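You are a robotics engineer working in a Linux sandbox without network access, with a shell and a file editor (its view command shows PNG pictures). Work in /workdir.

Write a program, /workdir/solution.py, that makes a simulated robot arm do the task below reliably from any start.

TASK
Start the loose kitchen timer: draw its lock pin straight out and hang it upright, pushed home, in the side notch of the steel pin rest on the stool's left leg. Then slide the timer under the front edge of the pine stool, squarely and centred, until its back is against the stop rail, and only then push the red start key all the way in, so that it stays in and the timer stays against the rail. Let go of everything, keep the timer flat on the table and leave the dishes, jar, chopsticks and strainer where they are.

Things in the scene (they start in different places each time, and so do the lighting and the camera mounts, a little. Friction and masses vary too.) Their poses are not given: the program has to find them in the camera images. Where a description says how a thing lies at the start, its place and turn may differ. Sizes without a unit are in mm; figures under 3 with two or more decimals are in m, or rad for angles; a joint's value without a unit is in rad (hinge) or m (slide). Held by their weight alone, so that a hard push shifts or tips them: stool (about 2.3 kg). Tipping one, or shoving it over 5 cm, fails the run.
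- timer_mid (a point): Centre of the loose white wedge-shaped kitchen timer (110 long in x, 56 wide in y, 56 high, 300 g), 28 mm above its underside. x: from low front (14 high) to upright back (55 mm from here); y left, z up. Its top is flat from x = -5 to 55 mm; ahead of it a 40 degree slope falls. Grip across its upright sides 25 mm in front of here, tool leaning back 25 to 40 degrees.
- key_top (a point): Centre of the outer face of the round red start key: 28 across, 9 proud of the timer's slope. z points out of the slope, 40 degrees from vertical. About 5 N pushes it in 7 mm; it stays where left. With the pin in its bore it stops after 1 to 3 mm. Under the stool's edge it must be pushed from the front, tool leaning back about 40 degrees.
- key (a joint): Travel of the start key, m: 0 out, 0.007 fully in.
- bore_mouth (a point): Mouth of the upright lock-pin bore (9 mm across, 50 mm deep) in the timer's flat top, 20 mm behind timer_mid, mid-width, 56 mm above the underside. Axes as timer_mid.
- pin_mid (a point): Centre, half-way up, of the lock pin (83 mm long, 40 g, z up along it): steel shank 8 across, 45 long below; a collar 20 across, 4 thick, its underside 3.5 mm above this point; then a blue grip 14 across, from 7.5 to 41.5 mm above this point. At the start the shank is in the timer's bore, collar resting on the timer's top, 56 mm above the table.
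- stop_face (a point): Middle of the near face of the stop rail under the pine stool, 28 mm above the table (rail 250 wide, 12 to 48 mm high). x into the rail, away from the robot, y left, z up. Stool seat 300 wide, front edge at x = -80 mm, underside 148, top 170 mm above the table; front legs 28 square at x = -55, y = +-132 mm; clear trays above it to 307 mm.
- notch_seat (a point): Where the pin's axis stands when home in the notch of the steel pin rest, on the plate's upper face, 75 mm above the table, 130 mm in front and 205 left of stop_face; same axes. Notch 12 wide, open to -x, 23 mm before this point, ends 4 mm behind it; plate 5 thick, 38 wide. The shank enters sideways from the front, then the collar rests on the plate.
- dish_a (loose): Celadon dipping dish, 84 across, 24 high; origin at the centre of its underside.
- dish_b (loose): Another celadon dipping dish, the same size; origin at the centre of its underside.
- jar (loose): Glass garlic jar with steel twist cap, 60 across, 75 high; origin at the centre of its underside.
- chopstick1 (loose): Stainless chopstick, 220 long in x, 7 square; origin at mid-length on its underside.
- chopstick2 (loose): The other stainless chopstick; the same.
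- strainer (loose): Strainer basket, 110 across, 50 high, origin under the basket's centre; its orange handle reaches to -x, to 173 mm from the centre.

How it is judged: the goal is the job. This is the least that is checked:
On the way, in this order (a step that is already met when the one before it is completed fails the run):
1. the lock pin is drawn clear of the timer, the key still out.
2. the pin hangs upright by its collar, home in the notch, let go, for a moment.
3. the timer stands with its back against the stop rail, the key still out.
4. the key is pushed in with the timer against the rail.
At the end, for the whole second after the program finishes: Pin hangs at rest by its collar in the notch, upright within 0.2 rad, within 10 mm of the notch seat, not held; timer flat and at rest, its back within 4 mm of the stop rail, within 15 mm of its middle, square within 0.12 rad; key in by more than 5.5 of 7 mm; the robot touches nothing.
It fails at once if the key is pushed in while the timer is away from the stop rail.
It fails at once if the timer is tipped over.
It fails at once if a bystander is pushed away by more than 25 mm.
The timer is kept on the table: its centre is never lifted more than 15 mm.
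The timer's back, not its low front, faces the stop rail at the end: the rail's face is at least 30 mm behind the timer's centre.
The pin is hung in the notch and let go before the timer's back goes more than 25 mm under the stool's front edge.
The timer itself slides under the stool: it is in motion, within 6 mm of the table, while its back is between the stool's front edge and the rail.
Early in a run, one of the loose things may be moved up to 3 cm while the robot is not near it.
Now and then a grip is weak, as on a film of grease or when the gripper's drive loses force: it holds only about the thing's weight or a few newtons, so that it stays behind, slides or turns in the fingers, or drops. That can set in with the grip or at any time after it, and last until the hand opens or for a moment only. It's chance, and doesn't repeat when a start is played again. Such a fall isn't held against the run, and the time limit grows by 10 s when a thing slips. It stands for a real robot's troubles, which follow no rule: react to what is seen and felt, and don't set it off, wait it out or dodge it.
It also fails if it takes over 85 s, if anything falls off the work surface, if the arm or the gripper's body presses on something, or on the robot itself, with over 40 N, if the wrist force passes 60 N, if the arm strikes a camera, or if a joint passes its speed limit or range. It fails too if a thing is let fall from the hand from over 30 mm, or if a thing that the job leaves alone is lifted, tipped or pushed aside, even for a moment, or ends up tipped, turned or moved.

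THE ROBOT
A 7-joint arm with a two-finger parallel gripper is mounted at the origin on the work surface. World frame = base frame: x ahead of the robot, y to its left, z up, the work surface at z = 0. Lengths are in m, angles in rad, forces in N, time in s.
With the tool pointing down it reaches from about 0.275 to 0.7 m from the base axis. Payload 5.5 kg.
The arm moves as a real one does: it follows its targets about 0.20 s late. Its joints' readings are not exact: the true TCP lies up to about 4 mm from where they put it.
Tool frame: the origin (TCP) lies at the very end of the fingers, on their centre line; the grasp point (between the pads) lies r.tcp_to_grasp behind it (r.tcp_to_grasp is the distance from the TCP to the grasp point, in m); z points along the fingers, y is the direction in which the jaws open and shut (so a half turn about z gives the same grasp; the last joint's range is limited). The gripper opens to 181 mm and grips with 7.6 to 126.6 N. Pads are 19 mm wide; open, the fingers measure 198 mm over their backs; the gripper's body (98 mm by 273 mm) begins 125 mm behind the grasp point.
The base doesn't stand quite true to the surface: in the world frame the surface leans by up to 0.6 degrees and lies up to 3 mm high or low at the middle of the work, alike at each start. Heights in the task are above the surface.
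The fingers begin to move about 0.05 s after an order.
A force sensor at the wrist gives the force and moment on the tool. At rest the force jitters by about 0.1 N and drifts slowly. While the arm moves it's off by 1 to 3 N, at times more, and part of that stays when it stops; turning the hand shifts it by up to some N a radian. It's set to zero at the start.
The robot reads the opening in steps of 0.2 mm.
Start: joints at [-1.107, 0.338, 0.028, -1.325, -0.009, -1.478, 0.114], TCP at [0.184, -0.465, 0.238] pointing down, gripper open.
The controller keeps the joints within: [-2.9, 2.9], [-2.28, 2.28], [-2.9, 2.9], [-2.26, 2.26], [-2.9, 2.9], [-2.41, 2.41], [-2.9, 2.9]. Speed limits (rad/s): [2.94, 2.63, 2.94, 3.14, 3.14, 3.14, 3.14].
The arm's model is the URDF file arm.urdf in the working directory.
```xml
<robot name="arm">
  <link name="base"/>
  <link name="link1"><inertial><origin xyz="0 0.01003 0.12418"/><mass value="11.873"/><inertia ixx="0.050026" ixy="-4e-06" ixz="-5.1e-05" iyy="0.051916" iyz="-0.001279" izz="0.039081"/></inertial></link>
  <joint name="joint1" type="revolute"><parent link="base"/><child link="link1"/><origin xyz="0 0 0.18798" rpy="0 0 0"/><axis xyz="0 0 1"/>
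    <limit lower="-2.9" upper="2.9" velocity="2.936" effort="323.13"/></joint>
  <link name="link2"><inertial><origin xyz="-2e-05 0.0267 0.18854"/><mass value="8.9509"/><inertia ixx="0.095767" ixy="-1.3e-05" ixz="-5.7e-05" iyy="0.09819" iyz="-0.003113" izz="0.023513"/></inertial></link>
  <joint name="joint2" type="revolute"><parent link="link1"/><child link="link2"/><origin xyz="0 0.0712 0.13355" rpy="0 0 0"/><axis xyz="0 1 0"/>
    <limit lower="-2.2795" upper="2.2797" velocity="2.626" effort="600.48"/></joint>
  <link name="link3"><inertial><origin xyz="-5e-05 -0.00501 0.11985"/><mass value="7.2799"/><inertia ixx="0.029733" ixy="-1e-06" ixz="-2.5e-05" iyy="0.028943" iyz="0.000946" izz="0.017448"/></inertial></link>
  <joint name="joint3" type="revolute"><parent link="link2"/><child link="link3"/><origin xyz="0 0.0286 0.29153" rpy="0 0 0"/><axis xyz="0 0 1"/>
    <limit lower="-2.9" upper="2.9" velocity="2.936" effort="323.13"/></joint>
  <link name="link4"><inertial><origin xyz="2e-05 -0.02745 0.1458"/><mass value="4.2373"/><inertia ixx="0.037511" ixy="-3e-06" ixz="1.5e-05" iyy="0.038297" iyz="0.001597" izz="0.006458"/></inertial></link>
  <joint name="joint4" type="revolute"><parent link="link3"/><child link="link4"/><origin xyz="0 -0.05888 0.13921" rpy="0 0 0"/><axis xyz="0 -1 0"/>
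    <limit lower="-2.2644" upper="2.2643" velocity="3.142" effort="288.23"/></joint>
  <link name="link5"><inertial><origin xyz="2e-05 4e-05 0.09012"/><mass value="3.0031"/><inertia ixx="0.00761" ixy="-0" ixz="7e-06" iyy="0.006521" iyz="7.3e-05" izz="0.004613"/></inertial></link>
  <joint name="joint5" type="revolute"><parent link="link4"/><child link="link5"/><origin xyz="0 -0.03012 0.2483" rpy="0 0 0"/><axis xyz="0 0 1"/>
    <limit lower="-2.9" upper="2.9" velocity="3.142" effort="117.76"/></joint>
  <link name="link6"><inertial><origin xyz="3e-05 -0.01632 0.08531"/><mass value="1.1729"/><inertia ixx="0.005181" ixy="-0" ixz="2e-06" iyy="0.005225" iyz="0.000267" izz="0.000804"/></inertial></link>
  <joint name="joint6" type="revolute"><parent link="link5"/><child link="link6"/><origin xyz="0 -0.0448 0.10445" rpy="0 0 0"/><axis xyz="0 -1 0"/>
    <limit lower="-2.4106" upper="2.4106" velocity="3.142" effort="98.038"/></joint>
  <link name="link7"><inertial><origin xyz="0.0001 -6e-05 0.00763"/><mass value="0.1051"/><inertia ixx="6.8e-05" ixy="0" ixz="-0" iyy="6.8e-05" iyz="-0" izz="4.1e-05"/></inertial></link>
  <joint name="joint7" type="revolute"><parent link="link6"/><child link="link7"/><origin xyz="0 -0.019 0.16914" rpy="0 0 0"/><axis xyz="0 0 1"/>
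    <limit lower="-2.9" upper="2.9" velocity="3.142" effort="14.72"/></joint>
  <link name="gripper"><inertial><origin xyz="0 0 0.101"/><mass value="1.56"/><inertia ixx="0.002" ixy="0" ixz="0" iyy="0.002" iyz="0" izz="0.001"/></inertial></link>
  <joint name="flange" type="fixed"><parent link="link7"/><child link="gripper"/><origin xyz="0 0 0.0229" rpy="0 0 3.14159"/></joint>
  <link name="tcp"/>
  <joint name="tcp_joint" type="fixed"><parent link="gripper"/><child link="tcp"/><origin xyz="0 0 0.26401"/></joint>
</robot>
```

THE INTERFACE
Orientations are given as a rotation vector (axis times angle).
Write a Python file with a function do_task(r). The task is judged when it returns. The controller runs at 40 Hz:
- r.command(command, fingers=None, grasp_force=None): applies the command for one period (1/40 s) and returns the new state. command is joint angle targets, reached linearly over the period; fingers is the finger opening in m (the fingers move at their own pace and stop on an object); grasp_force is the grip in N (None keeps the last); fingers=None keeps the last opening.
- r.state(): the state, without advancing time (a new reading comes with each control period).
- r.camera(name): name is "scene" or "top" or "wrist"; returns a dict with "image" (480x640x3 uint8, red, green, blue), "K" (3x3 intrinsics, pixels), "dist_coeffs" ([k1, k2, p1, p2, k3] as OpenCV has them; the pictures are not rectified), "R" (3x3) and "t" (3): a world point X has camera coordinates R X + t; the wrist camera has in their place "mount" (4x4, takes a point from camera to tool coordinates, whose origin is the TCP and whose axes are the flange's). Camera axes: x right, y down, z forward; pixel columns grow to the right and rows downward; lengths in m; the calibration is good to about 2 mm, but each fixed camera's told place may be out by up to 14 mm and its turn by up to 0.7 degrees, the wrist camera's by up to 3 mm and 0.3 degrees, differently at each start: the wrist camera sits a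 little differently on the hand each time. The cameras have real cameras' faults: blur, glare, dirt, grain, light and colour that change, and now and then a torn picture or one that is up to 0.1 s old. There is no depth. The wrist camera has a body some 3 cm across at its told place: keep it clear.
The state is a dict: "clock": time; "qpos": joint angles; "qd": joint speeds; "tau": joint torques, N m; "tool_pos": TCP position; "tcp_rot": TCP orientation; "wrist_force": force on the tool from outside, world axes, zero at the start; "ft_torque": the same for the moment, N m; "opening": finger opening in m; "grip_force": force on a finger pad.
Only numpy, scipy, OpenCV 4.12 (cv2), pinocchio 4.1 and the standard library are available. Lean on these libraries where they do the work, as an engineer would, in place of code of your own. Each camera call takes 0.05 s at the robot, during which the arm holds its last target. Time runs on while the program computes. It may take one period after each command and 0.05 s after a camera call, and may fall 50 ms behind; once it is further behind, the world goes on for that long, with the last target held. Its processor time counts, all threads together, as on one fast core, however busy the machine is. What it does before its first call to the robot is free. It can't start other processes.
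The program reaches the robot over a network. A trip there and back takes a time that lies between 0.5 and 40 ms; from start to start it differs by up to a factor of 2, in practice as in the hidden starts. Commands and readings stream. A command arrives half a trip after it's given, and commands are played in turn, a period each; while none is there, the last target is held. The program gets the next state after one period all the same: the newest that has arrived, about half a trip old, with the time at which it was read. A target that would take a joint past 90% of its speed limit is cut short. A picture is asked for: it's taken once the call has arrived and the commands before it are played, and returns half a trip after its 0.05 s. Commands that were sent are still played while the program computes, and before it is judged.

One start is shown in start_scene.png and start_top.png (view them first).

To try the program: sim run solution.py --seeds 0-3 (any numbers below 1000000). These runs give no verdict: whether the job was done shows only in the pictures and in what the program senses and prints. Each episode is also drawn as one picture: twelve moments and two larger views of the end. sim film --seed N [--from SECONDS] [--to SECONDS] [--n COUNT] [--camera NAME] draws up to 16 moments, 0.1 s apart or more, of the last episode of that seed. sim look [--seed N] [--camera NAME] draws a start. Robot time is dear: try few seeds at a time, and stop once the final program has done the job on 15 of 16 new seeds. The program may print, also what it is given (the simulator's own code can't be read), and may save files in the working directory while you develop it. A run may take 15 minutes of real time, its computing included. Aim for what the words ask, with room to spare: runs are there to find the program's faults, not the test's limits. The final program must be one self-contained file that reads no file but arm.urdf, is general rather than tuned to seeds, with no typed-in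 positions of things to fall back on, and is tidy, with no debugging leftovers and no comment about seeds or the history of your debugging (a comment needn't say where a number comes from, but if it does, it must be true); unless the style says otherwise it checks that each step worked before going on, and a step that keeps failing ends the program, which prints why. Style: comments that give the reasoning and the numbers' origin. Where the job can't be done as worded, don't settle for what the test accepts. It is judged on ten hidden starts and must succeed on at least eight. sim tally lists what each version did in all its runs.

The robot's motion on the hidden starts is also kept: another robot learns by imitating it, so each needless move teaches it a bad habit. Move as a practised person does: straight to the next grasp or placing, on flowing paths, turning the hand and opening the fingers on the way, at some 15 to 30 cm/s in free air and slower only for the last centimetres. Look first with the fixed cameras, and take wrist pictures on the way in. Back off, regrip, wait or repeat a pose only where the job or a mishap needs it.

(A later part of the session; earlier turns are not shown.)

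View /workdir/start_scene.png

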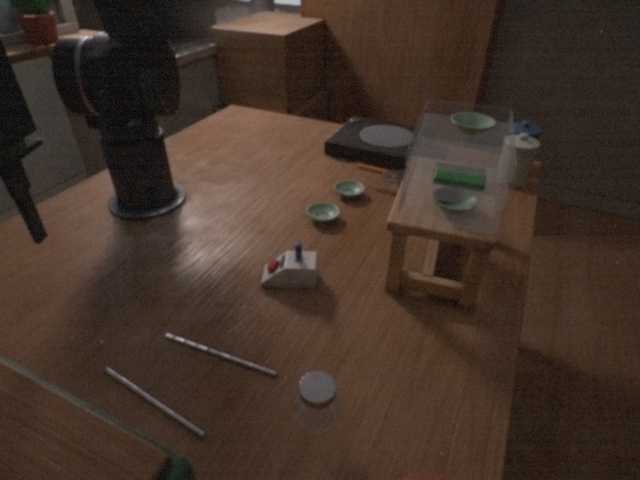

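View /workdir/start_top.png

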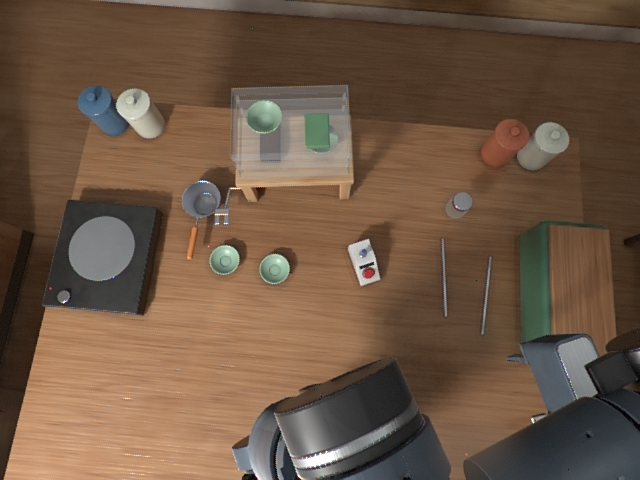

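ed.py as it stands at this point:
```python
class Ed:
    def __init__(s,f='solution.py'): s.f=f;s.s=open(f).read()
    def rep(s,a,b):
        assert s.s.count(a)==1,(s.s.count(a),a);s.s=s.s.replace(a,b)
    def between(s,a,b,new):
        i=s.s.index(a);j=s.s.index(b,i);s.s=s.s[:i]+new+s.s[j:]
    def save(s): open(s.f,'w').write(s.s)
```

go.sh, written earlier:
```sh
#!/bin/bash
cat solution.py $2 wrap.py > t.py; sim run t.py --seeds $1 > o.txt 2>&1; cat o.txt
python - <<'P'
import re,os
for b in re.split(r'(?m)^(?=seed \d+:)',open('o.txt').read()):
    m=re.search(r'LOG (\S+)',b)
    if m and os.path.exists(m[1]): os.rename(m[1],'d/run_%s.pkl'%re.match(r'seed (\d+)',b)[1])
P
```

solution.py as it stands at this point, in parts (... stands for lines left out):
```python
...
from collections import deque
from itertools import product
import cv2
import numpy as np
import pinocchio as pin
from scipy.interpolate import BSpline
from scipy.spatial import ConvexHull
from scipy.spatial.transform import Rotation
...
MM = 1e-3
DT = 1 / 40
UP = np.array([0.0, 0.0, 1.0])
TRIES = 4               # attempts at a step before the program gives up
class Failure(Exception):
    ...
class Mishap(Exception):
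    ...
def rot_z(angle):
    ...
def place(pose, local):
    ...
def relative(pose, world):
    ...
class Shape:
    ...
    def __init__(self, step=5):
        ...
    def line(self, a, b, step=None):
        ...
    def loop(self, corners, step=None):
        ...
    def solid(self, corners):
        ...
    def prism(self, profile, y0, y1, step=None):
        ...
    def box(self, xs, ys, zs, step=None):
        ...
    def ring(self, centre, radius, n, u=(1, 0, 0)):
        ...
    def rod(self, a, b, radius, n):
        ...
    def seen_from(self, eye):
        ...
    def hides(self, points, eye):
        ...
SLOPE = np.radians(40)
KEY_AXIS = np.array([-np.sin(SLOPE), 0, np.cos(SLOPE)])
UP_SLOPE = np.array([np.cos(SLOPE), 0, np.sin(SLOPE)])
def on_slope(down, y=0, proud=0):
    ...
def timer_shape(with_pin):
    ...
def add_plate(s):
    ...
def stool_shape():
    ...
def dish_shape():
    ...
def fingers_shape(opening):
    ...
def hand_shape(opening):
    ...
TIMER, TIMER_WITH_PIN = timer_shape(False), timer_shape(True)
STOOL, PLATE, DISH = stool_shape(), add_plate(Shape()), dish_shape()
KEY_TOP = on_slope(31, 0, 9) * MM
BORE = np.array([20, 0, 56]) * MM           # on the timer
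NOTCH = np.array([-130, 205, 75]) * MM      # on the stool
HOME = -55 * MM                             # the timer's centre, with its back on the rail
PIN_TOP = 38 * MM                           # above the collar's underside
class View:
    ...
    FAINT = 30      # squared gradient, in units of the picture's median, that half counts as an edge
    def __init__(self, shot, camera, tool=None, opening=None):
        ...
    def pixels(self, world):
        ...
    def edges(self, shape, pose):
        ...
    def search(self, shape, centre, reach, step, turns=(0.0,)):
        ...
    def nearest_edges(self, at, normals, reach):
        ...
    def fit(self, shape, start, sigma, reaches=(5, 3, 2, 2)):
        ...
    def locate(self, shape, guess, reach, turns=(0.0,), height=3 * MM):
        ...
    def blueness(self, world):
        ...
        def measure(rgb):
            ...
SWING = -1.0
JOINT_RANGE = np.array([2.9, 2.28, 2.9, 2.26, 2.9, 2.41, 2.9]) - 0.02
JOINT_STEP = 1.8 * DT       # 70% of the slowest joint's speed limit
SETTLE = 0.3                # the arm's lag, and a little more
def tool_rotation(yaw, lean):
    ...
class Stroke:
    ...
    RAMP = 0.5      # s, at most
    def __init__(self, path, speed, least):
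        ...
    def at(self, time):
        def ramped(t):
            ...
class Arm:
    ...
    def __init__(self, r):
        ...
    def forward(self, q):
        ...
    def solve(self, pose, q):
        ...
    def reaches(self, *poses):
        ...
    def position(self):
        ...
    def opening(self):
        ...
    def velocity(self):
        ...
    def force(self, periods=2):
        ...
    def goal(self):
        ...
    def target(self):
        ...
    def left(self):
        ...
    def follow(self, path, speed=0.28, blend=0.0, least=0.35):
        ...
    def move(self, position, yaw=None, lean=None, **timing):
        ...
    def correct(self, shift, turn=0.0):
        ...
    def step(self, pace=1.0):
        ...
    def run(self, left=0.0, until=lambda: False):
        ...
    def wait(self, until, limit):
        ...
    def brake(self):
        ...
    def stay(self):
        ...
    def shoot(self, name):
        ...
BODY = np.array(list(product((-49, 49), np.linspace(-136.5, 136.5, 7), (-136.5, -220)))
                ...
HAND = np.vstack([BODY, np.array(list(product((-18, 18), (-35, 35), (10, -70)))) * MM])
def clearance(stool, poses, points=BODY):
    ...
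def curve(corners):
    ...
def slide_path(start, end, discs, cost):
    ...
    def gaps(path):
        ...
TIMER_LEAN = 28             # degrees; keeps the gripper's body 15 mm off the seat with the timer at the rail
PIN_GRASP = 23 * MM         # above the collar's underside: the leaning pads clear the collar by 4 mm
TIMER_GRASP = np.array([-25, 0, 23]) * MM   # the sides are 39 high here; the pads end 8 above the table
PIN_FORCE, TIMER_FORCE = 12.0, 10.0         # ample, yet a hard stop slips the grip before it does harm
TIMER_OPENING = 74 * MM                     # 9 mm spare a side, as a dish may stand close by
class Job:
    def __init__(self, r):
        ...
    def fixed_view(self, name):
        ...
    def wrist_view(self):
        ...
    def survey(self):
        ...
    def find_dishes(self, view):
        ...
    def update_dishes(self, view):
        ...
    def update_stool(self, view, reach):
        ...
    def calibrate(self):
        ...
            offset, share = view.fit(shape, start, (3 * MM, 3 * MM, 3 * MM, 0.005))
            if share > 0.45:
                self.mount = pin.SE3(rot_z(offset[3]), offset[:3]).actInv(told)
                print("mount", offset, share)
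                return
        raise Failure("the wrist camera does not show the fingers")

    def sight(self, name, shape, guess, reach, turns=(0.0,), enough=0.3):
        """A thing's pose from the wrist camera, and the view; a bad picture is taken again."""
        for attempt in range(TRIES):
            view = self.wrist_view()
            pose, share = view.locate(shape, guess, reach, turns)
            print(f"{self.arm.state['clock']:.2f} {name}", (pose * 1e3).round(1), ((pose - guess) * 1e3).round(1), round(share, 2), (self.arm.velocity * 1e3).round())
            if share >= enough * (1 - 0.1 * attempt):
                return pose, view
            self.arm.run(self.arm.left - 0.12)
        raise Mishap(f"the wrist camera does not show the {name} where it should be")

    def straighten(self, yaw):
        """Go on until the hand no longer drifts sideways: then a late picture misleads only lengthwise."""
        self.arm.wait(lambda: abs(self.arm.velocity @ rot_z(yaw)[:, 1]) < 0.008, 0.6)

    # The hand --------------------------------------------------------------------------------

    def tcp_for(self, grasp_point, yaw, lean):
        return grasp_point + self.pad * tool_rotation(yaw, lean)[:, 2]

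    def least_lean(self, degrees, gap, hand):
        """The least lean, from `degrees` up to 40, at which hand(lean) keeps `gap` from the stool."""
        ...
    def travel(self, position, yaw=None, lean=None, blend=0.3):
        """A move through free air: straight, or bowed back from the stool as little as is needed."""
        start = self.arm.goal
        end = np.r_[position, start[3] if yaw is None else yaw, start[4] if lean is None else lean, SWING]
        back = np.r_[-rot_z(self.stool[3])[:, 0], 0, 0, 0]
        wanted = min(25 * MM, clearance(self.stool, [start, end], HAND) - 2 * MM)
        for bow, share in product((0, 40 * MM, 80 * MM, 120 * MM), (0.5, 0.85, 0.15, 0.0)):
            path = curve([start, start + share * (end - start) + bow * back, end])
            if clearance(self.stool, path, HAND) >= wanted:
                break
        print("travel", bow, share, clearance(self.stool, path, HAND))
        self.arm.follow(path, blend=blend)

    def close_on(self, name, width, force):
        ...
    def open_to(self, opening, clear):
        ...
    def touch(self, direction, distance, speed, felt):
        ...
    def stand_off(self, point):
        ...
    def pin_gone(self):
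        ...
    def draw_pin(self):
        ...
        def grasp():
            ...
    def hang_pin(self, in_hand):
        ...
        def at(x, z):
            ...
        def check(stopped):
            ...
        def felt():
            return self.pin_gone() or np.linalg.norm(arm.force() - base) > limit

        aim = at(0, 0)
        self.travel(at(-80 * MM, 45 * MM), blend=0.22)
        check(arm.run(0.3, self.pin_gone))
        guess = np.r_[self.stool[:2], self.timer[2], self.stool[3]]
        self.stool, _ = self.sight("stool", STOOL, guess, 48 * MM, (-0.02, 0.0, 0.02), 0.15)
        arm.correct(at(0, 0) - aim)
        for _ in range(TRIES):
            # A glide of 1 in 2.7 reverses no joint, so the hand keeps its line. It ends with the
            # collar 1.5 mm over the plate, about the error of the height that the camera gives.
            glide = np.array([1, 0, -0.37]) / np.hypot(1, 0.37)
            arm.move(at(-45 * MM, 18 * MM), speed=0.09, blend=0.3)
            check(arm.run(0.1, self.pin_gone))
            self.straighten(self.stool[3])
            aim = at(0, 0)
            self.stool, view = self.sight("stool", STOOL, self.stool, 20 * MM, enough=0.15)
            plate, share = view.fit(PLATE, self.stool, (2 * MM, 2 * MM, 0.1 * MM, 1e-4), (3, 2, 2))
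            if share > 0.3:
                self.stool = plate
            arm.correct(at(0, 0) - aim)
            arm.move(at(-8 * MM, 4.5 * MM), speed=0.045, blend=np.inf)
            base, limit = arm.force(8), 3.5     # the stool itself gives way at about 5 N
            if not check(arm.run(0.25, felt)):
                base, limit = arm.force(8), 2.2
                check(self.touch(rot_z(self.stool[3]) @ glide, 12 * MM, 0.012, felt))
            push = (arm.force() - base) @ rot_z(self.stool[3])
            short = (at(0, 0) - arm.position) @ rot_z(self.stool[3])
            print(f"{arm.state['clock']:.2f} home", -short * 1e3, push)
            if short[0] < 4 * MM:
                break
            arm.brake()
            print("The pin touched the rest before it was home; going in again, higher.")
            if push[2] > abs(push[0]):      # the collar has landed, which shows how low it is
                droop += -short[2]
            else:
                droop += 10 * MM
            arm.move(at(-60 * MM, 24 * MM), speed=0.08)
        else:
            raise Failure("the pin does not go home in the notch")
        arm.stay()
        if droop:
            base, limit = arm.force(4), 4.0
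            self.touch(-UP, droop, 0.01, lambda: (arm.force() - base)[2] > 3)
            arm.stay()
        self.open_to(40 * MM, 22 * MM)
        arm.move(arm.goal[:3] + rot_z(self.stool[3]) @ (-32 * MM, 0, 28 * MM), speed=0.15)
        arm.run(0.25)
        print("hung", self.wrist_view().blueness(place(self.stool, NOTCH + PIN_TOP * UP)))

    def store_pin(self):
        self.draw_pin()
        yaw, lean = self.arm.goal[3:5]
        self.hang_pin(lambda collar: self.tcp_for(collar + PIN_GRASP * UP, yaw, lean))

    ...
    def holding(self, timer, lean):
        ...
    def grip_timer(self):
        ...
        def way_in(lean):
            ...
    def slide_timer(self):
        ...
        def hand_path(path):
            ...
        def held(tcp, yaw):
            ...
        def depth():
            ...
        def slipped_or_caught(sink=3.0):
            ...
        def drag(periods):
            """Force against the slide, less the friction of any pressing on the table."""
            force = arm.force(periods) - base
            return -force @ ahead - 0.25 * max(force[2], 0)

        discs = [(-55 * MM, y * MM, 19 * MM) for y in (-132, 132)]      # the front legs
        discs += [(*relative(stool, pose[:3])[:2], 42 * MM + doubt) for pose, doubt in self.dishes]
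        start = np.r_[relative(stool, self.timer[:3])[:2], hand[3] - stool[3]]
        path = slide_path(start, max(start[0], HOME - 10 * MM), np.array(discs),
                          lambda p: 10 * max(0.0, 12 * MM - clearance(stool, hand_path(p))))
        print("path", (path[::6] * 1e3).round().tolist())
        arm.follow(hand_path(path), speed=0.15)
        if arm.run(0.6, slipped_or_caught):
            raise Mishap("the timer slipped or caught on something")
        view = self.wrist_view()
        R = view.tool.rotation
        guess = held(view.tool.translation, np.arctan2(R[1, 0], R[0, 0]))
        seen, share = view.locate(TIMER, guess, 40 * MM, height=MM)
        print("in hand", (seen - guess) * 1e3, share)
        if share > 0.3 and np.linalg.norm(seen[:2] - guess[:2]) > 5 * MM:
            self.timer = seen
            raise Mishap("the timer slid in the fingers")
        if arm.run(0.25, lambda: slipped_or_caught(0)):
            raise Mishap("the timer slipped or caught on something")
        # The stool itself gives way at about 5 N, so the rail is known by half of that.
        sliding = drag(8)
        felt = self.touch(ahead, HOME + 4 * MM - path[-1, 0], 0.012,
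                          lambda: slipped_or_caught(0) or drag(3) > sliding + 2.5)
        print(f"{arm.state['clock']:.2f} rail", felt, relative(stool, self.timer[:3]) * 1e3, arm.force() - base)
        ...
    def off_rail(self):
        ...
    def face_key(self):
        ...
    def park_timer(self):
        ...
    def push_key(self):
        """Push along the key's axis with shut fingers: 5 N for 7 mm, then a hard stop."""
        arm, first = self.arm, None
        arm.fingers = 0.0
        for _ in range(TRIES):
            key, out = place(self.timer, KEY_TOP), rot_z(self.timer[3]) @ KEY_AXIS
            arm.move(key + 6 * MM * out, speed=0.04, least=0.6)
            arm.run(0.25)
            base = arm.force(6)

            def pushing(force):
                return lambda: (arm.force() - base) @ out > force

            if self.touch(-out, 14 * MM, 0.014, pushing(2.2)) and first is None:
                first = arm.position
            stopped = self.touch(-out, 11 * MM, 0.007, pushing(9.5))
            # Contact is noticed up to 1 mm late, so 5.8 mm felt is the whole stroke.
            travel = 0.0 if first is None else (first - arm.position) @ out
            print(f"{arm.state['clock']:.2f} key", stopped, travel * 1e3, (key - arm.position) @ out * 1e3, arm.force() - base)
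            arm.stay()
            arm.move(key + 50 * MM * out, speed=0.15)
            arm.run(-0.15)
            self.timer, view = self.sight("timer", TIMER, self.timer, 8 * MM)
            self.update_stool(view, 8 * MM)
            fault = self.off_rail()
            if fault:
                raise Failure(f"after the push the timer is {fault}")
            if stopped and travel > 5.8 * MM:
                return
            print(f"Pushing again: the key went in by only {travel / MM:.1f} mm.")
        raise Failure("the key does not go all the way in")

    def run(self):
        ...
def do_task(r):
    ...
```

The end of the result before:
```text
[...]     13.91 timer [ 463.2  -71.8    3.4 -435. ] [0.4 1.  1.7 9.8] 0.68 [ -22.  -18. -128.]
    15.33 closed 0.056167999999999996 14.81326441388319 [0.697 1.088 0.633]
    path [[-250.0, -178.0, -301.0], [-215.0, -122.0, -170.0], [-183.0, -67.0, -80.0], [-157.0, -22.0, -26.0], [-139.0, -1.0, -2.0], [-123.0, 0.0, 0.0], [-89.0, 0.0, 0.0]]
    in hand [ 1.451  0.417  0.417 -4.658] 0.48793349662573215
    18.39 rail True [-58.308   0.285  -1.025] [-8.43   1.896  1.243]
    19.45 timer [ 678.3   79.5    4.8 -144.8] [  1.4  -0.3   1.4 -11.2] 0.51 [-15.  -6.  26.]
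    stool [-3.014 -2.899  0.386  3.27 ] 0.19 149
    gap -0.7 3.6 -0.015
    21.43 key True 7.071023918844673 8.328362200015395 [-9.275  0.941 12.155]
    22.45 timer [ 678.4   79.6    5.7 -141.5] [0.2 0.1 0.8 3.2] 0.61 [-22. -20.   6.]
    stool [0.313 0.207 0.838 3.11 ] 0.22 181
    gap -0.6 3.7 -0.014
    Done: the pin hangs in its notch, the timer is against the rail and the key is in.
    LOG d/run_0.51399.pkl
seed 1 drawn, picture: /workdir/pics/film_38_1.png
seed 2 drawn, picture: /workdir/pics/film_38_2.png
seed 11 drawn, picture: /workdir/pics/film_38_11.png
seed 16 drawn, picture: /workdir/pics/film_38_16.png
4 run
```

```bash
cd /workdir; python - <<'E'
from ed import Ed
e=Ed()
e.between("    def sight(self","    def straighten",'''    def sight(self, name, shape, guess, reach, turns=(0.0,), enough=0.3):
        """A thing's pose from the wrist camera, and the view; a bad picture is taken again.

        A picture that is late while the hand comes down gives itself away: the table seems lower.
        """
        for attempt in range(TRIES):
            view = self.wrist_view()
            sinking = self.arm.velocity[2] < -0.02
            pose, share = view.locate(shape, guess, reach, turns)
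            print(f"{self.arm.state['clock']:.2f} {name}", (pose * 1e3).round(1), ((pose - guess) * 1e3).round(1), round(share, 2), (self.arm.velocity * 1e3).round())
            late = attempt == 0 and sinking and reach < 30 * MM and pose[2] < guess[2] - 2 * MM
            if share >= enough * (1 - 0.1 * attempt) and not late:
                return pose, view
            self.arm.run(self.arm.left - 0.1)
        raise Mishap(f"the wrist camera does not show the {name} where it should be")

''')
e.rep("(0.5, 0.85, 0.15, 0.0)","(0.5, 0.85, 0.15, 0.0, -0.1)")
e.between("            base, limit = arm.force(8), 3.5 ","        self.open_to(40",'''            ahead = rot_z(self.stool[3])[:, 0]
            base, limit = arm.force(8), 3.5     # the stool itself gives way at about 5 N
            if not check(arm.run(0.25, felt)):
                base, limit = arm.force(8), 2.2
                check(self.touch(rot_z(self.stool[3]) @ glide, 14 * MM, 0.012, felt))
            push, short = arm.force() - base, at(0, 0) - arm.position
            print(f"{arm.state['clock']:.2f} home", -short @ rot_z(self.stool[3]) * 1e3, push)
            landed = push[2] > max(-push @ ahead, 1.5)
            if short @ ahead < 7 * MM and not landed:
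                break
            print("The pin touched the rest before it was home; going in again, higher.")
            arm.brake()
            droop += max(2 * MM - short[2], 2 * MM) if landed else 10 * MM
            arm.move(at(-60 * MM, 24 * MM), speed=0.08)
        else:
            raise Failure("the pin does not go home in the notch")
        arm.stay()
        if droop:       # the collar's height is in doubt: set it down by feel
            base = arm.force(4)
            self.touch(-UP, droop + 2 * MM, 0.008, lambda: (arm.force() - base)[2] > 3)
            arm.stay()
''')
e.rep('''        print("hung", self.wrist_view().blueness(place(self.stool, NOTCH + PIN_TOP * UP)))''','''        view = self.wrist_view()
        print("hung", view.blueness(place(self.stool, NOTCH + PIN_TOP * UP)), view.blueness(place(self.stool, NOTCH + (0.014, 0.012, 0))))''')
e.between("        if share > 0.3 and np.linalg.norm(seen","        if arm.run(0.25, lambda: slipped_or",'''        slip = relative(guess, seen[:3])[0] if share > 0.3 else 0.0
        if not -5 * MM < slip < 9 * MM:     # lagging, it would bring the gripper too near the seat
            self.timer = seen
            raise Mishap("the timer slid in the fingers")
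        offset[0] -= slip
        arm.correct(-slip * ahead)
''')
e.between("            if self.touch(-out, 14","            # Contact is noticed",'''            if self.touch(-out, 14 * MM, 0.014, pushing(2.2)) and first is None:
                first = arm.position
            # The stop is so hard that even a creep raises 20 N: meet it as slowly as can be afforded.
            if first is not None:
                arm.move(first - 5.5 * MM * out, least=0.3)
            stopped = self.touch(-out, 5 * MM, 0.003, pushing(9.5))
''')
e.save()
E
./go.sh 100-111 | cut -c1-160 | grep -v -E 'mount|survey|dishes|path|LOG|drawn|printed|travel'
```

```text
seed 100: ran (23.75 s, 0.23 s of it while the program computed)
  peaks (forces smoothed over 0.04 s; joint_speed as a share of its limit): {'wrist_N': 20.26, 'joint_speed': 0.42}
    2.52 timer [ 552.6 -137.     1.5  465.4] [ 1.6 16.4  1.5 16.2] 0.53 [169. 128. -33.]
    stool [  1.358  -3.166   0.055 -16.991] 0.3 78
    3.67 timer [ 552.7 -137.     3.1  448. ] [  0.1   0.1   1.6 -17.3] 0.52 [  7.  -5. -28.]
    4.50 closed 0.013687999999999999 11.986749172210693 [0.245 0.468 0.233]
    7.33 stool [ 760.1   30.     2.2 -143.2] [ 9.9 20.  -0.9  2.3] 0.53 [  1. 266. -11.]
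    8.36 stool [ 760.1   30.7    2.4 -140.9] [0.  0.7 0.2 2.2] 0.48 [ 40.  -9. -38.]
    10.58 home [1.005 0.207 0.622] [-3.086  0.346  0.663]
    hung 0.9194177907630121 0.32658840907532993
    13.51 timer [ 550.3 -136.7    4.6  448.2] [-2.3  0.2  1.5  0.1] 0.71 [ -22.  -20. -130.]
    14.96 closed 0.055931999999999996 9.962290583644062 [-1.858  0.942  5.531]
    in hand [1.571 0.037 0.167 0.124] 0.4936473676956242
    18.34 rail True [-54.546   0.133   2.23 ] [-5.595  1.24  -2.386]
    19.40 timer [ 705.1   39.2    5.2 -135.2] [-1.   0.7  0.6  5.7] 0.46 [-20.  -4.  33.]
    stool [-0.196 -0.522  2.823 -7.087] 0.17 141
    gap 0.7 0.7 0.006
    21.35 key True 6.845994902925001 9.049903705389257 [-7.71   1.837  8.068]
    22.38 timer [ 705.2   39.1    6.6 -136.7] [ 0.1 -0.1  1.4 -1.5] 0.57 [-25. -14.   4.]
    stool [-0.194 -1.238  4.222  2.382] 0.16 174
    gap 0.5 0.6 0.004
    Done: the pin hangs in its notch, the timer is against the rail and the key is in.
seed 101: ran (20.96 s, 0.22 s of it while the program computed)
  peaks (forces smoothed over 0.04 s; joint_speed as a share of its limit): {'wrist_N': 21.02, 'joint_speed': 0.41}
    2.76 timer [ 549.3  -52.1    0.9 -118.1] [-2.1 -1.5  0.8 25.1] 0.48 [144. 150. -31.]
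    stool [ 0.765 -1.53   0.076  3.391] 0.39 137
    3.76 timer [ 549.4  -51.7    1.9 -144.1] [  0.1   0.4   1.1 -26. ] 0.63 [  6.  -9. -91.]
    4.58 closed 0.013687999999999999 11.988765746355057 [-0.642  0.305 -0.088]
    6.91 stool [701.5 -24.3   2.1  34.9] [-23.    3.6   0.2  -1.2] 0.37 [-70. 263.  -5.]
    7.96 stool [701.9 -23.9   2.7  36.1] [0.4 0.4 0.6 1.2] 0.49 [ 49.   0. -30.]
    10.13 home [0.647 0.281 0.832] [-2.386 -0.089  0.492]
    hung 1.0762857595321773 0.39052630035525326
    12.26 timer [ 549.3  -50.5    5.2 -145.1] [-0.2  1.2  3.3 -0.9] 0.68 [  -8.  -17. -123.]
    13.66 closed 0.056167999999999996 15.107231785805197 [-0.016 -0.008  1.14 ]
    in hand [ 0.937  0.688 -0.179 -1.433] 0.6324440314736657
    15.48 rail True [-57.748   0.442   2.485] [-5.297 -0.194 -2.708]
    16.52 timer [642.1 -24.7   5.3  32.3] [-2.   0.9  0.1 -3.8] 0.58 [-14.  -6.  32.]
    stool [-3.502 -4.133  2.619 -5.494] 0.18 139
    gap 1.1 5.1 0.002
    18.59 key True 7.028369431347065 10.019884492974127 [-7.684  1.716  7.885]
    19.65 timer [640.5 -25.1   5.1  30.3] [-1.6 -0.4 -0.2 -2. ] 0.62 [-26.  -5.  -9.]
    stool [-0.321  0.581 -0.256  8.836] 0.18 180
    gap 2.3 4.7 -0.009
    Done: the pin hangs in its notch, the timer is against the rail and the key is in.
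seed 102: ran (22.2 s, 0.26 s of it while the program computed)
  peaks (forces smoothed over 0.04 s; joint_speed as a share of its limit): {'wrist_N': 15.62, 'joint_speed': 0.44}
    2.67 timer [ 550.2 -108.     1.2  -29.9] [-16.1 -12.3   1.2  24.1] 0.56 [158. 137. -31.]
    stool [-19.693  -4.732  -0.084  -6.269] 0.25 70
    3.67 timer [ 549.4 -108.3    1.7  -39.3] [-0.8 -0.3  0.5 -9.4] 0.55 [ 10.  -6. -89.]
    4.53 closed 0.013687999999999999 11.987814903259277 [0.086 0.081 0.125]
    7.26 stool [707.7  17.2   2.9 -51.5] [-0.4  2.3  1.2 12.2] 0.43 [-27. 265.  -5.]
    8.23 stool [708.   15.5   3.1 -53.8] [ 0.3 -1.8  0.2 -2.3] 0.44 [ 39.  -5. -31.]
    10.43 home [0.897 0.251 0.699] [-2.282  0.503 -0.023]
    hung 0.8795336991459306 0.36125919413993113
    12.98 timer [ 548.5 -107.7    3.1  -36.4] [-0.9  0.7  1.3  3. ] 0.65 [ -13.  -18. -127.]
    14.41 closed 0.055931999999999996 13.45271234633401 [ 0.082 -3.     0.011]
    in hand [0.187 0.435 0.189 7.655] 0.3952900287063325
    16.91 rail True [-57.431   0.503  -0.016] [-5.264  0.852  3.97 ]
    17.96 timer [650.2  19.5   3.6 -57.8] [-0.3  0.4  0.5 -4. ] 0.5 [-14.  -7.  24.]
    stool [-2.285 -0.101  0.518 -0.596] 0.19 149
    gap 0.5 1.1 -0.003
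    19.83 key True 6.761641818091842 7.9310075821198875 [-6.832  2.293  6.816]
    20.84 timer [650.2  19.1   4.1 -60.6] [-0.1 -0.4  0.5 -2.8] 0.54 [-29. -13.  -3.]
    stool [ 1.225 -2.381  0.53   7.173] 0.2 201
    gap 1.9 3.4 -0.013
    Done: the pin hangs in its notch, the timer is against the rail and the key is in.
seed 103: ran (28.02 s, 0.36 s of it while the program computed)
  peaks (forces smoothed over 0.04 s; joint_speed as a share of its limit): {'wrist_N': 21.83, 'joint_speed': 0.53}
    2.48 timer [ 521.1 -157.2    0.5  201.6] [  0.9 -21.6   0.5  28.7] 0.43 [153. 142. -37.]
    stool [-16.57   -7.8     0.027   3.546] 0.38 74
    3.49 timer [ 516.4 -160.7    1.1  193.4] [-4.7 -3.4  0.6 -8.2] 0.54 [  7.  -2. -90.]
    4.34 closed 0.013687999999999999 11.992743015289307 [-0.2    0.29   0.651]
    7.08 stool [697.7  -0.8   1.4 106.5] [  1.1  -8.5   0.3 -17.9] 0.41 [-59. 271.  -0.]
    8.06 stool [697.5  -2.4   2.1 102.7] [-0.2 -1.6  0.8 -3.8] 0.33 [ 37.   5. -33.]
    10.08 home [-0.948 -0.03   1.805] [-2.238 -0.504  0.53 ]
    hung 0.8966490501473607 0.3392309320015433
    12.76 timer [ 514.3 -159.8    3.2  188.8] [-2.1  0.9  2.  -4.7] 0.69 [ -22.  -18. -131.]
    14.18 closed 0.055931999999999996 9.969945925986394 [-1.615  0.527  3.641]
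    in hand [ 1.134 -0.121  0.199 -5.782] 0.4158135197974453
    16.94 rail True [-57.27   -0.077   1.039] [-4.955 -0.952 -2.975]
    18.00 timer [639.   -6.9   4.3 102.4] [-1.6  1.4  1.1 -0.3] 0.57 [-14. -13.  30.]
    stool [-2.504  0.947  2.139 -3.502] 0.16 148
    gap 3.7 1.5 -0.0
    Gripping the timer again: the timer is 4 mm from the rail, 1 mm off centre, turned by -0.00.
    19.78 timer [641.  -11.1   4.   28.5] [ 41.8  -0.1  -0.2 -73.9] 0.53 [-5. -1. 10.]
    stool [-1.339 -1.991  1.931 -1.171] 0.48 131
    20.72 timer [640.1  -7.8   4.4  89. ] [-0.9  3.3  0.4 60.5] 0.76 [  20.  -13. -151.]
    22.19 closed 0.055931999999999996 9.984618307789788 [-3.45  -2.351  4.471]
    in hand [-0.136  0.881  0.034  8.453] 0.6216141474773447
    22.52 rail True [-56.156   2.831   0.395] [-8.079 -1.297  9.896]
    23.61 timer [638.7  -6.8   5.  103.4] [-1.3  0.5  0.6  3.5] 0.6 [-16. -10.  26.]
    stool [-1.77   2.211  0.99  -2.289] 0.16 145
    gap 2.4 3.4 0.002
    25.56 key True 6.743566658947261 10.162139484039628 [-5.365 -1.697 10.977]
    26.62 timer [638.6  -6.4   5.1 100. ] [-0.1  0.3  0.  -3.3] 0.62 [-27.  -5.  -8.]
    stool [-0.979  2.612  1.015  3.592] 0.13 178
    gap 2.5 3.8 -0.001
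    Done: the pin hangs in its notch, the timer is against the rail and the key is in.
seed 104: ran (22.98 s, 0.15 s of it while the program computed)
  peaks (forces smoothed over 0.04 s; joint_speed as a share of its limit): {'wrist_N': 18.9, 'joint_speed': 0.49}
    2.36 timer [ 480.5 -125.8    1.2 -274.5] [ 10.5 -10.    1.2  -0.1] 0.55 [143. 160. -35.]
    stool [-36.419 -36.051   0.076   1.663] 0.01 34
    3.38 timer [ 475.9 -125.6    1.4 -276.6] [-4.7  0.2  0.2 -2.2] 0.27 [  4.  -7. -97.]
    3.58 timer [ 479.4 -126.6    1.3 -277.4] [-1.1 -0.9  0.1 -3. ] 0.59 [ -1.  -1. -21.]
    4.42 closed 0.013687999999999999 16.176845133304596 [0.011 0.038 0.482]
    7.24 stool [ 738.5  -10.8    1.9 -102.7] [-19.9 -15.5   0.6 -18.3] 0.47 [ 50. 263. -10.]
    8.29 stool [ 737.4  -12.2    2.8 -115.9] [ -1.2  -1.4   0.9 -13.2] 0.46 [ 43.  -6. -33.]
    10.32 home [-1.057 -0.067  1.857] [-2.316 -0.092  0.482]
    hung 1.0029605429660244 0.3684886498280745
    13.07 timer [ 479.8 -125.3    3.3 -286.6] [ 0.4  1.4  2.  -9.2] 0.64 [ -13.  -14. -109.]
    14.52 closed 0.056167999999999996 10.150958227459341 [-0.324  0.345  2.097]
    in hand [0.272 0.539 0.414 2.759] 0.6120968992744564
    17.53 rail True [-56.733   0.525   0.443] [-5.808  0.94  -2.714]
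    18.60 timer [ 680.7   -4.6    4.7 -118. ] [-0.5  0.5  1.4 -2.1] 0.46 [-22.  -5.  34.]
    stool [-0.683  0.796  1.829  2.68 ] 0.13 149
    gap 2.3 1.0 -0.002
    20.62 key True 7.184234486680914 8.728342368121039 [-8.249  0.336 10.927]
    21.67 timer [ 680.4   -4.9    5.7 -116.8] [-0.2 -0.3  1.1  1.2] 0.55 [-27. -12.  -1.]
    stool [-0.816  2.36   2.897 -1.784] 0.18 171
    gap 1.4 -1.7 0.001
    Done: the pin hangs in its notch, the timer is against the rail and the key is in.
seed 105: ran (23.72 s, 0.28 s of it while the program computed)
  peaks (forces smoothed over 0.04 s; joint_speed as a share of its limit): {'wrist_N': 14.47, 'joint_speed': 0.47}
    2.40 timer [ 497.3 -174.8    0.6  -99.4] [-17.2 -19.7   0.6  27. ] 0.41 [161. 137. -38.]
    stool [ 8.195 23.474 -0.022  3.444] 0.51 34
    3.48 timer [ 497.6 -174.6    1.9  -92.5] [0.3 0.2 1.3 6.9] 0.55 [  7.  -3. -89.]
    4.30 closed 0.013687999999999999 16.25169575214386 [-0.58  -0.839 -0.055]
    7.29 stool [754.1  57.4   1.8   4. ] [12.2 23.4 -0.   1.6] 0.6 [  9. 262.  -9.]
    8.42 stool [753.6  57.2   2.4   1. ] [-0.5 -0.2  0.5 -3. ] 0.48 [ 41.  -2. -35.]
    10.39 home [-1.437 -0.081  2.184] [-2.335 -0.221  0.607]
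    hung 0.7923948872452629 0.35556815138099973
    13.43 timer [ 495.8 -173.8    1.2 -107.4] [ -1.8   0.8  -0.6 -14.9] 0.75 [ -17.  -20. -127.]
    14.90 closed 0.055931999999999996 10.19753247499466 [-1.442  0.1    1.766]
    in hand [  1.966   0.135   0.189 -12.84 ] 0.48905303505726166
    18.42 rail True [-57.057   0.59   -1.142] [-7.875  0.268  2.029]
    19.48 timer [696.9  58.3   1.9   2.1] [0.1 0.7 0.7 1.1] 0.59 [-18.  -7.  34.]
    stool [-0.336  0.987 -0.482  0.92 ] 0.2 148
    gap 1.6 0.3 0.0
    21.36 key True 6.973481101482413 6.051594817230198 [-9.103  0.367  8.007]
    22.36 timer [696.   57.7   3.    4.1] [-0.9 -0.6  1.1  2. ] 0.6 [-27. -12.   1.]
    stool [-0.337 -3.432  1.144  4.785] 0.31 197
    gap 2.1 3.4 -0.003
    Done: the pin hangs in its notch, the timer is against the rail and the key is in.
seed 106: ran (22.59 s, 0.24 s of it while the program computed)
  peaks (forces smoothed over 0.04 s; joint_speed as a share of its limit): {'wrist_N': 18.35, 'joint_speed': 0.38}
    2.48 timer [ 593.1 -224.3    0.6 -247.5] [-3.9  4.4  0.6 12. ] 0.47 [192.  97. -38.]
    stool [  0.96   -0.397   0.032 -13.359] 0.24 75
    3.48 timer [ 594.1 -224.1    0.9 -254.4] [ 0.9  0.2  0.3 -6.8] 0.42 [ 10.  -1. -87.]
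    4.33 closed 0.013687999999999999 11.966629028320312 [-0.442 -0.142  0.091]
    7.19 stool [798.6 -65.8   0.3  -8.6] [29.1 -7.5 -0.6  0.7] 0.39 [-35. 272.   7.]
    8.38 stool [797.6 -67.3   1.5 -13.7] [-1.1 -1.5  1.2 -5.1] 0.39 [ 39.  -2. -33.]
    10.30 home [-2.08  -0.011  2.291] [-2.401  0.276  0.43 ]
    hung 0.998570323026218 0.4287083869468805
    13.00 timer [ 595.  -221.     3.7 -239.5] [ 1.   3.   2.8 14.9] 0.61 [ -14.  -16. -127.]
    14.43 closed 0.056167999999999996 9.96698640694376 [-2.474 -1.775  4.051]
    in hand [  0.428  -0.007   0.29  -13.848] 0.5228800853758725
    17.28 rail True [-57.106   0.253   2.176] [-5.122  0.2   -2.58 ]
    18.34 timer [739.5 -65.3   4.7 -19.1] [-1.1  0.9  1.1 -5.4] 0.63 [-17.  -5.  34.]
    stool [-1.925 -0.551  3.223  1.541] 0.18 149
    gap 1.3 1.8 -0.007
    20.19 key True 6.745395745124702 8.690681859162236 [-4.549 -0.633  9.269]
    21.23 timer [738.2 -65.2   6.  -19.5] [-1.2  0.1  1.3 -0.4] 0.69 [-20.  -4.  -3.]
    stool [-1.333  0.989  1.331 -2.957] 0.15 190
    gap 2.5 1.8 -0.007
    Done: the pin hangs in its notch, the timer is against the rail and the key is in.
seed 107: ran (22.59 s, 0.23 s of it while the program computed)
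  peaks (forces smoothed over 0.04 s; joint_speed as a share of its limit): {'wrist_N': 18.3, 'joint_speed': 0.39}
    2.10 timer [ 491.9 -249.8    0.   389.4] [ -0.5  11.6   0.  -10.5] 0.47 [170. 107. -46.]
    stool [3.661 4.476 0.09  0.411] 0.28 22
    3.10 timer [ 490.6 -250.6    0.9  370.8] [ -1.3  -0.8   0.9 -18.6] 0.5 [ 11.   4. -85.]
    3.95 closed 0.013687999999999999 11.965948641300201 [0.251 0.663 0.222]
    6.88 stool [715.3 -56.    1.1  74.2] [ -8.3 -24.1   0.3  -5. ] 0.4 [-38. 250. -29.]
    7.95 stool [712.8 -57.9   1.2  61.5] [ -2.5  -1.9   0.1 -12.6] 0.44 [ 35.   5. -34.]
    9.85 home [-2.264 -0.006  2.349] [-2.267 -0.11   0.061]
    hung 1.0771838747596854 0.4992006157519894
    12.68 timer [ 488.9 -249.4    3.2  356.1] [ -1.7   1.2   2.3 -14.7] 0.71 [ -15.  -19. -126.]
    14.08 closed 0.055931999999999996 14.248443455435336 [0.297 0.635 1.836]
    in hand [ 2.212  0.27   0.212 -8.212] 0.44853351062628033
    17.27 rail True [-56.416  -0.177   2.028] [-5.647 -0.439 -2.071]
    18.30 timer [655.1 -59.9   4.6  73.9] [-1.4  1.7  1.4 12.4] 0.58 [-12.  -5.  28.]
    stool [-1.98   2.264  3.433  9.433] 0.19 150
    gap 0.9 -0.2 0.003
    20.20 key True 6.921817679801244 9.396428936592871 [-5.616 -2.422 11.646]
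    21.23 timer [654.8 -59.5   5.3  73.4] [-0.3  0.4  0.7 -0.5] 0.61 [-26.  -1.  -5.]
    stool [-0.4    0.314  0.691 -1.027] 0.23 189
    gap 0.8 -0.2 0.003
    Done: the pin hangs in its notch, the timer is against the rail and the key is in.
seed 108: ran (29.22 s, 0.28 s of it while the program computed)
  peaks (forces smoothed over 0.04 s; joint_speed as a share of its limit): {'wrist_N': 18.15, 'joint_speed': 0.52}
    2.11 timer [ 474.8 -236.8    0.   279. ] [-4.   6.1 -0.  25.1] 0.46 [163. 114. -44.]
    stool [-1.239 -0.966  0.056 -1.202] 0.44 52
    3.24 timer [ 473.6 -236.7    0.7  277.3] [-1.3  0.1  0.7 -1.8] 0.47 [  5.  -7. -32.]
    4.09 closed 0.013687999999999999 11.997532546520233 [-0.002 -0.188  0.057]
    7.28 stool [699.6  12.8   1.5 -47. ] [-17.8 -12.9   0.7  -8.6] 0.35 [ 14. 249.  -6.]
    8.28 stool [699.6  10.8   2.  -45.4] [ 0.  -2.   0.5  1.6] 0.49 [ 45.  -3. -32.]
    10.20 home [-2.299  0.351  1.887] [-2.188  0.176  0.293]
    hung 0.9686966647171379 0.3431836712091998
    13.29 timer [ 473.4 -235.     2.7  275.9] [-0.2  1.6  2.  -1.4] 0.67 [ -17.  -20. -128.]
    14.72 closed 0.055931999999999996 14.100933294394054 [ 0.254 -0.622 -0.083]
    in hand [ 1.334 -0.243  0.223 -5.22 ] 0.5145539933526319
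    18.25 rail True [-57.656   0.529   0.732] [-5.726  1.114 -2.277]
    19.30 timer [641.2  14.8   3.6 -45.2] [-0.9  0.9  0.9  0.2] 0.58 [-14. -10.  28.]
    stool [-3.4    0.418  1.637 -8.571] 0.12 142
    gap 3.6 1.4 0.0
    Gripping the timer again: the timer is 4 mm from the rail, 1 mm off centre, turned by 0.00.
    21.06 timer [642.3  13.5   4.3 -48.9] [41.1 -3.2  0.7 -3.7] 0.78 [-10.  -0.  11.]
    stool [-3.589 -2.323  2.299  3.627] 0.28 123
    21.90 timer [642.3  14.5   5.2 -43.7] [0.  1.  0.9 5.2] 0.81 [  22.  -22. -164.]
    23.35 closed 0.055931999999999996 13.18829400697723 [-0.951 -1.579  1.568]
    in hand [-0.213  0.673 -0.133  0.326] 0.6235906150904106
    23.73 rail True [-53.986   3.674   0.864] [-8.144  2.942 11.679]
    24.79 timer [641.5  14.3   4.9 -46.4] [-0.8 -0.1 -0.3 -4.6] 0.61 [-15.  -8.  24.]
    stool [-0.85   2.474  0.589 -2.345] 0.17 139
    gap -1.2 1.0 -0.002
    26.84 key True 6.971933149165009 9.27083699879124 [-7.544  2.62   6.81 ]
    27.87 timer [641.4  14.1   5.3 -44.1] [-0.1 -0.2  0.4  2.3] 0.63 [-29. -13.  -6.]
    stool [ 1.901 -3.5    0.387  2.792] 0.17 181
    gap -1.1 0.8 0.0
    Done: the pin hangs in its notch, the timer is against the rail and the key is in.
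seed 109: ran (23.42 s, 0.17 s of it while the program computed)
  peaks (forces smoothed over 0.04 s; joint_speed as a share of its limit): {'wrist_N': 25.36, 'joint_speed': 0.43}
    2.16 timer [ 508.5 -243.1    0.6   10.6] [-0.6 15.9  0.6 12.4] 0.48 [177. 103. -44.]
    stool [ 0.711 -1.98   0.072 -3.974] 0.38 65
    3.17 timer [ 509.2 -242.2    2.1    5.9] [ 0.8  0.9  1.4 -4.7] 0.59 [  9.  -2. -86.]
    3.99 closed 0.013687999999999999 11.95150539278984 [ 0.242 -0.567 -0.047]
    7.17 stool [712.8   9.1   1.5 -53.5] [-9.9 -6.9 -0.5 -9.9] 0.31 [ -5. 267.  -9.]
    8.17 stool [711.6   8.3   1.8 -59.4] [-1.3 -0.7  0.3 -6. ] 0.34 [ 43.  -3. -30.]
    10.12 home [-1.809 -0.004  2.145] [-2.177  0.091  0.542]
    hung 0.90147977994483 0.3641957372964192
    13.20 timer [ 507.7 -241.2    2.5    5. ] [-1.6  1.   0.4 -0.9] 0.74 [ -19.  -21. -130.]
    14.68 closed 0.055931999999999996 9.962821710578282 [-1.205 -0.239  2.81 ]
    in hand [ 0.823  0.068  0.401 -5.219] 0.6413159458679383
    18.26 rail True [-56.512   0.002   0.662] [-5.801  0.454 -1.952]
    19.32 timer [654.5  12.5   4.1 -60.1] [-0.7  0.8  1.6 -0.6] 0.63 [-19.  -7.  33.]
    stool [-0.949 -0.87   2.226  4.531] 0.17 147
    gap 1.4 2.0 -0.005
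    21.07 key True 6.7597497243026545 8.400521661580672 [-3.861 -1.462 10.035]
    22.10 timer [653.8  12.6   5.4 -60.7] [-0.7  0.1  1.3 -0.6] 0.67 [-28. -13.  -4.]
    stool [-1.306 -1.674  1.376  7.873] 0.24 197
    gap 0.8 4.2 -0.014
    Done: the pin hangs in its notch, the timer is against the rail and the key is in.
seed 110: ran (22.17 s, 0.21 s of it while the program computed)
  peaks (forces smoothed over 0.04 s; joint_speed as a share of its limit): {'wrist_N': 25.72, 'joint_speed': 0.49}
    2.74 timer [497.8 -21.1   1.9 403.1] [23.9 -2.4  1.8 14.5] 0.69 [117. 173. -32.]
    stool [-35.572 -36.285   0.108  -4.33 ] 0.07 77
    3.76 timer [496.6 -21.8   2.8 391.6] [ -1.2  -0.7   0.9 -11.6] 0.59 [  8.  -7. -96.]
    4.58 closed 0.013687999999999999 16.141437292099 [-0.062  0.765  0.338]
    6.97 stool [775.1   4.9   3.    3. ] [ 17.8 -21.9   0.3  -9.5] 0.51 [ 33. 263. -16.]
    8.14 stool [773.5   4.1   3.2  -2.7] [-1.6 -0.8  0.2 -5.7] 0.47 [ 41.  -1. -33.]
    10.17 home [-1.036 -0.056  1.87 ] [-2.222 -0.178  0.442]
    hung 1.014625298361224 0.33213383502261473
    12.64 timer [495.1 -20.5   2.9 390.9] [-1.6  1.2  0.1 -0.6] 0.78 [ -28.  -20. -123.]
    14.12 closed 0.055931999999999996 10.616541369818151 [-1.722  0.17   3.955]
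    in hand [-3.223  0.114  0.23  -6.373] 0.549954169869388
    16.87 rail True [-56.775   0.324  -0.305] [-10.449   1.235   9.99 ]
    17.96 timer [716.3   5.4   4.5   1.3] [-0.5  0.8  1.6  4. ] 0.51 [-20.  -6.  32.]
    stool [ 0.246  0.887  1.23  -9.679] 0.15 149
    gap 2.2 1.2 0.004
    19.81 key True 6.701132076172053 8.493988215314117 [-4.906 -0.345  9.009]
    20.86 timer [715.8   5.2   4.9   0. ] [-0.6 -0.2  0.4 -1.2] 0.58 [-21.  -7.  -2.]
    stool [-1.615  1.379  1.657  2.494] 0.19 171
    gap 1.2 -0.3 0.0
    Done: the pin hangs in its notch, the timer is against the rail and the key is in.
seed 111: ran (23.37 s, 0.27 s of it while the program computed)
  peaks (forces smoothed over 0.04 s; joint_speed as a share of its limit): {'wrist_N': 20.32, 'joint_speed': 0.41}
    2.39 timer [ 574.2 -237.4    0.2  473.4] [-2.6 15.8  0.2 24.7] 0.42 [190.  96. -40.]
    stool [ -2.029  -1.239   0.025 -10.22 ] 0.4 81
    3.39 timer [ 572.9 -238.     0.6  465.3] [-1.3 -0.7  0.3 -8. ] 0.43 [ 12.   0. -84.]
    4.24 closed 0.013687999999999999 11.925440579652786 [-1.026 -0.059  0.56 ]
    7.22 stool [704.6  -3.    0.4  58.9] [-25.5  10.6  -0.2  14.8] 0.45 [-57. 267.  -3.]
    8.39 stool [705.   -2.    1.2  60.1] [0.4 1.  0.8 1.2] 0.33 [ 45.   1. -26.]
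    10.54 home [ 0.493 -0.102  1.199] [-2.513  0.321  0.717]
    hung 1.0674085694600521 0.48753742992317595
    13.51 timer [ 571.5 -235.8    3.5  463.8] [-1.4  2.2  2.9 -1.6] 0.59 [  -1.  -23. -122.]
    14.91 closed 0.055931999999999996 14.655042722588405 [-0.624  1.001  0.211]
    in hand [ 3.996 -0.006  0.233 -1.968] 0.33628225848646653
    18.07 rail True [-57.557   0.462   2.32 ] [-5.664 -0.397 -2.919]
    19.09 timer [644.7  -3.8   4.8  60.4] [-2.7  1.3  1.3  0.4] 0.58 [-12.  -2.  30.]
    stool [-5.767 -0.338  3.634 -0.119] 0.18 137
    gap -0.6 1.9 0.0
    20.97 key True 6.880177432677454 10.081154812060333 [-4.581 -1.777 10.438]
    22.02 timer [644.4  -3.5   5.9  50.3] [ -0.3   0.3   1.1 -10.2] 0.62 [-25.  -7.  -8.]
    stool [ 0.109 -2.254  1.083  5.019] 0.17 179
    gap -0.3 2.1 -0.01
    Done: the pin hangs in its notch, the timer is against the rail and the key is in.
12 run
```

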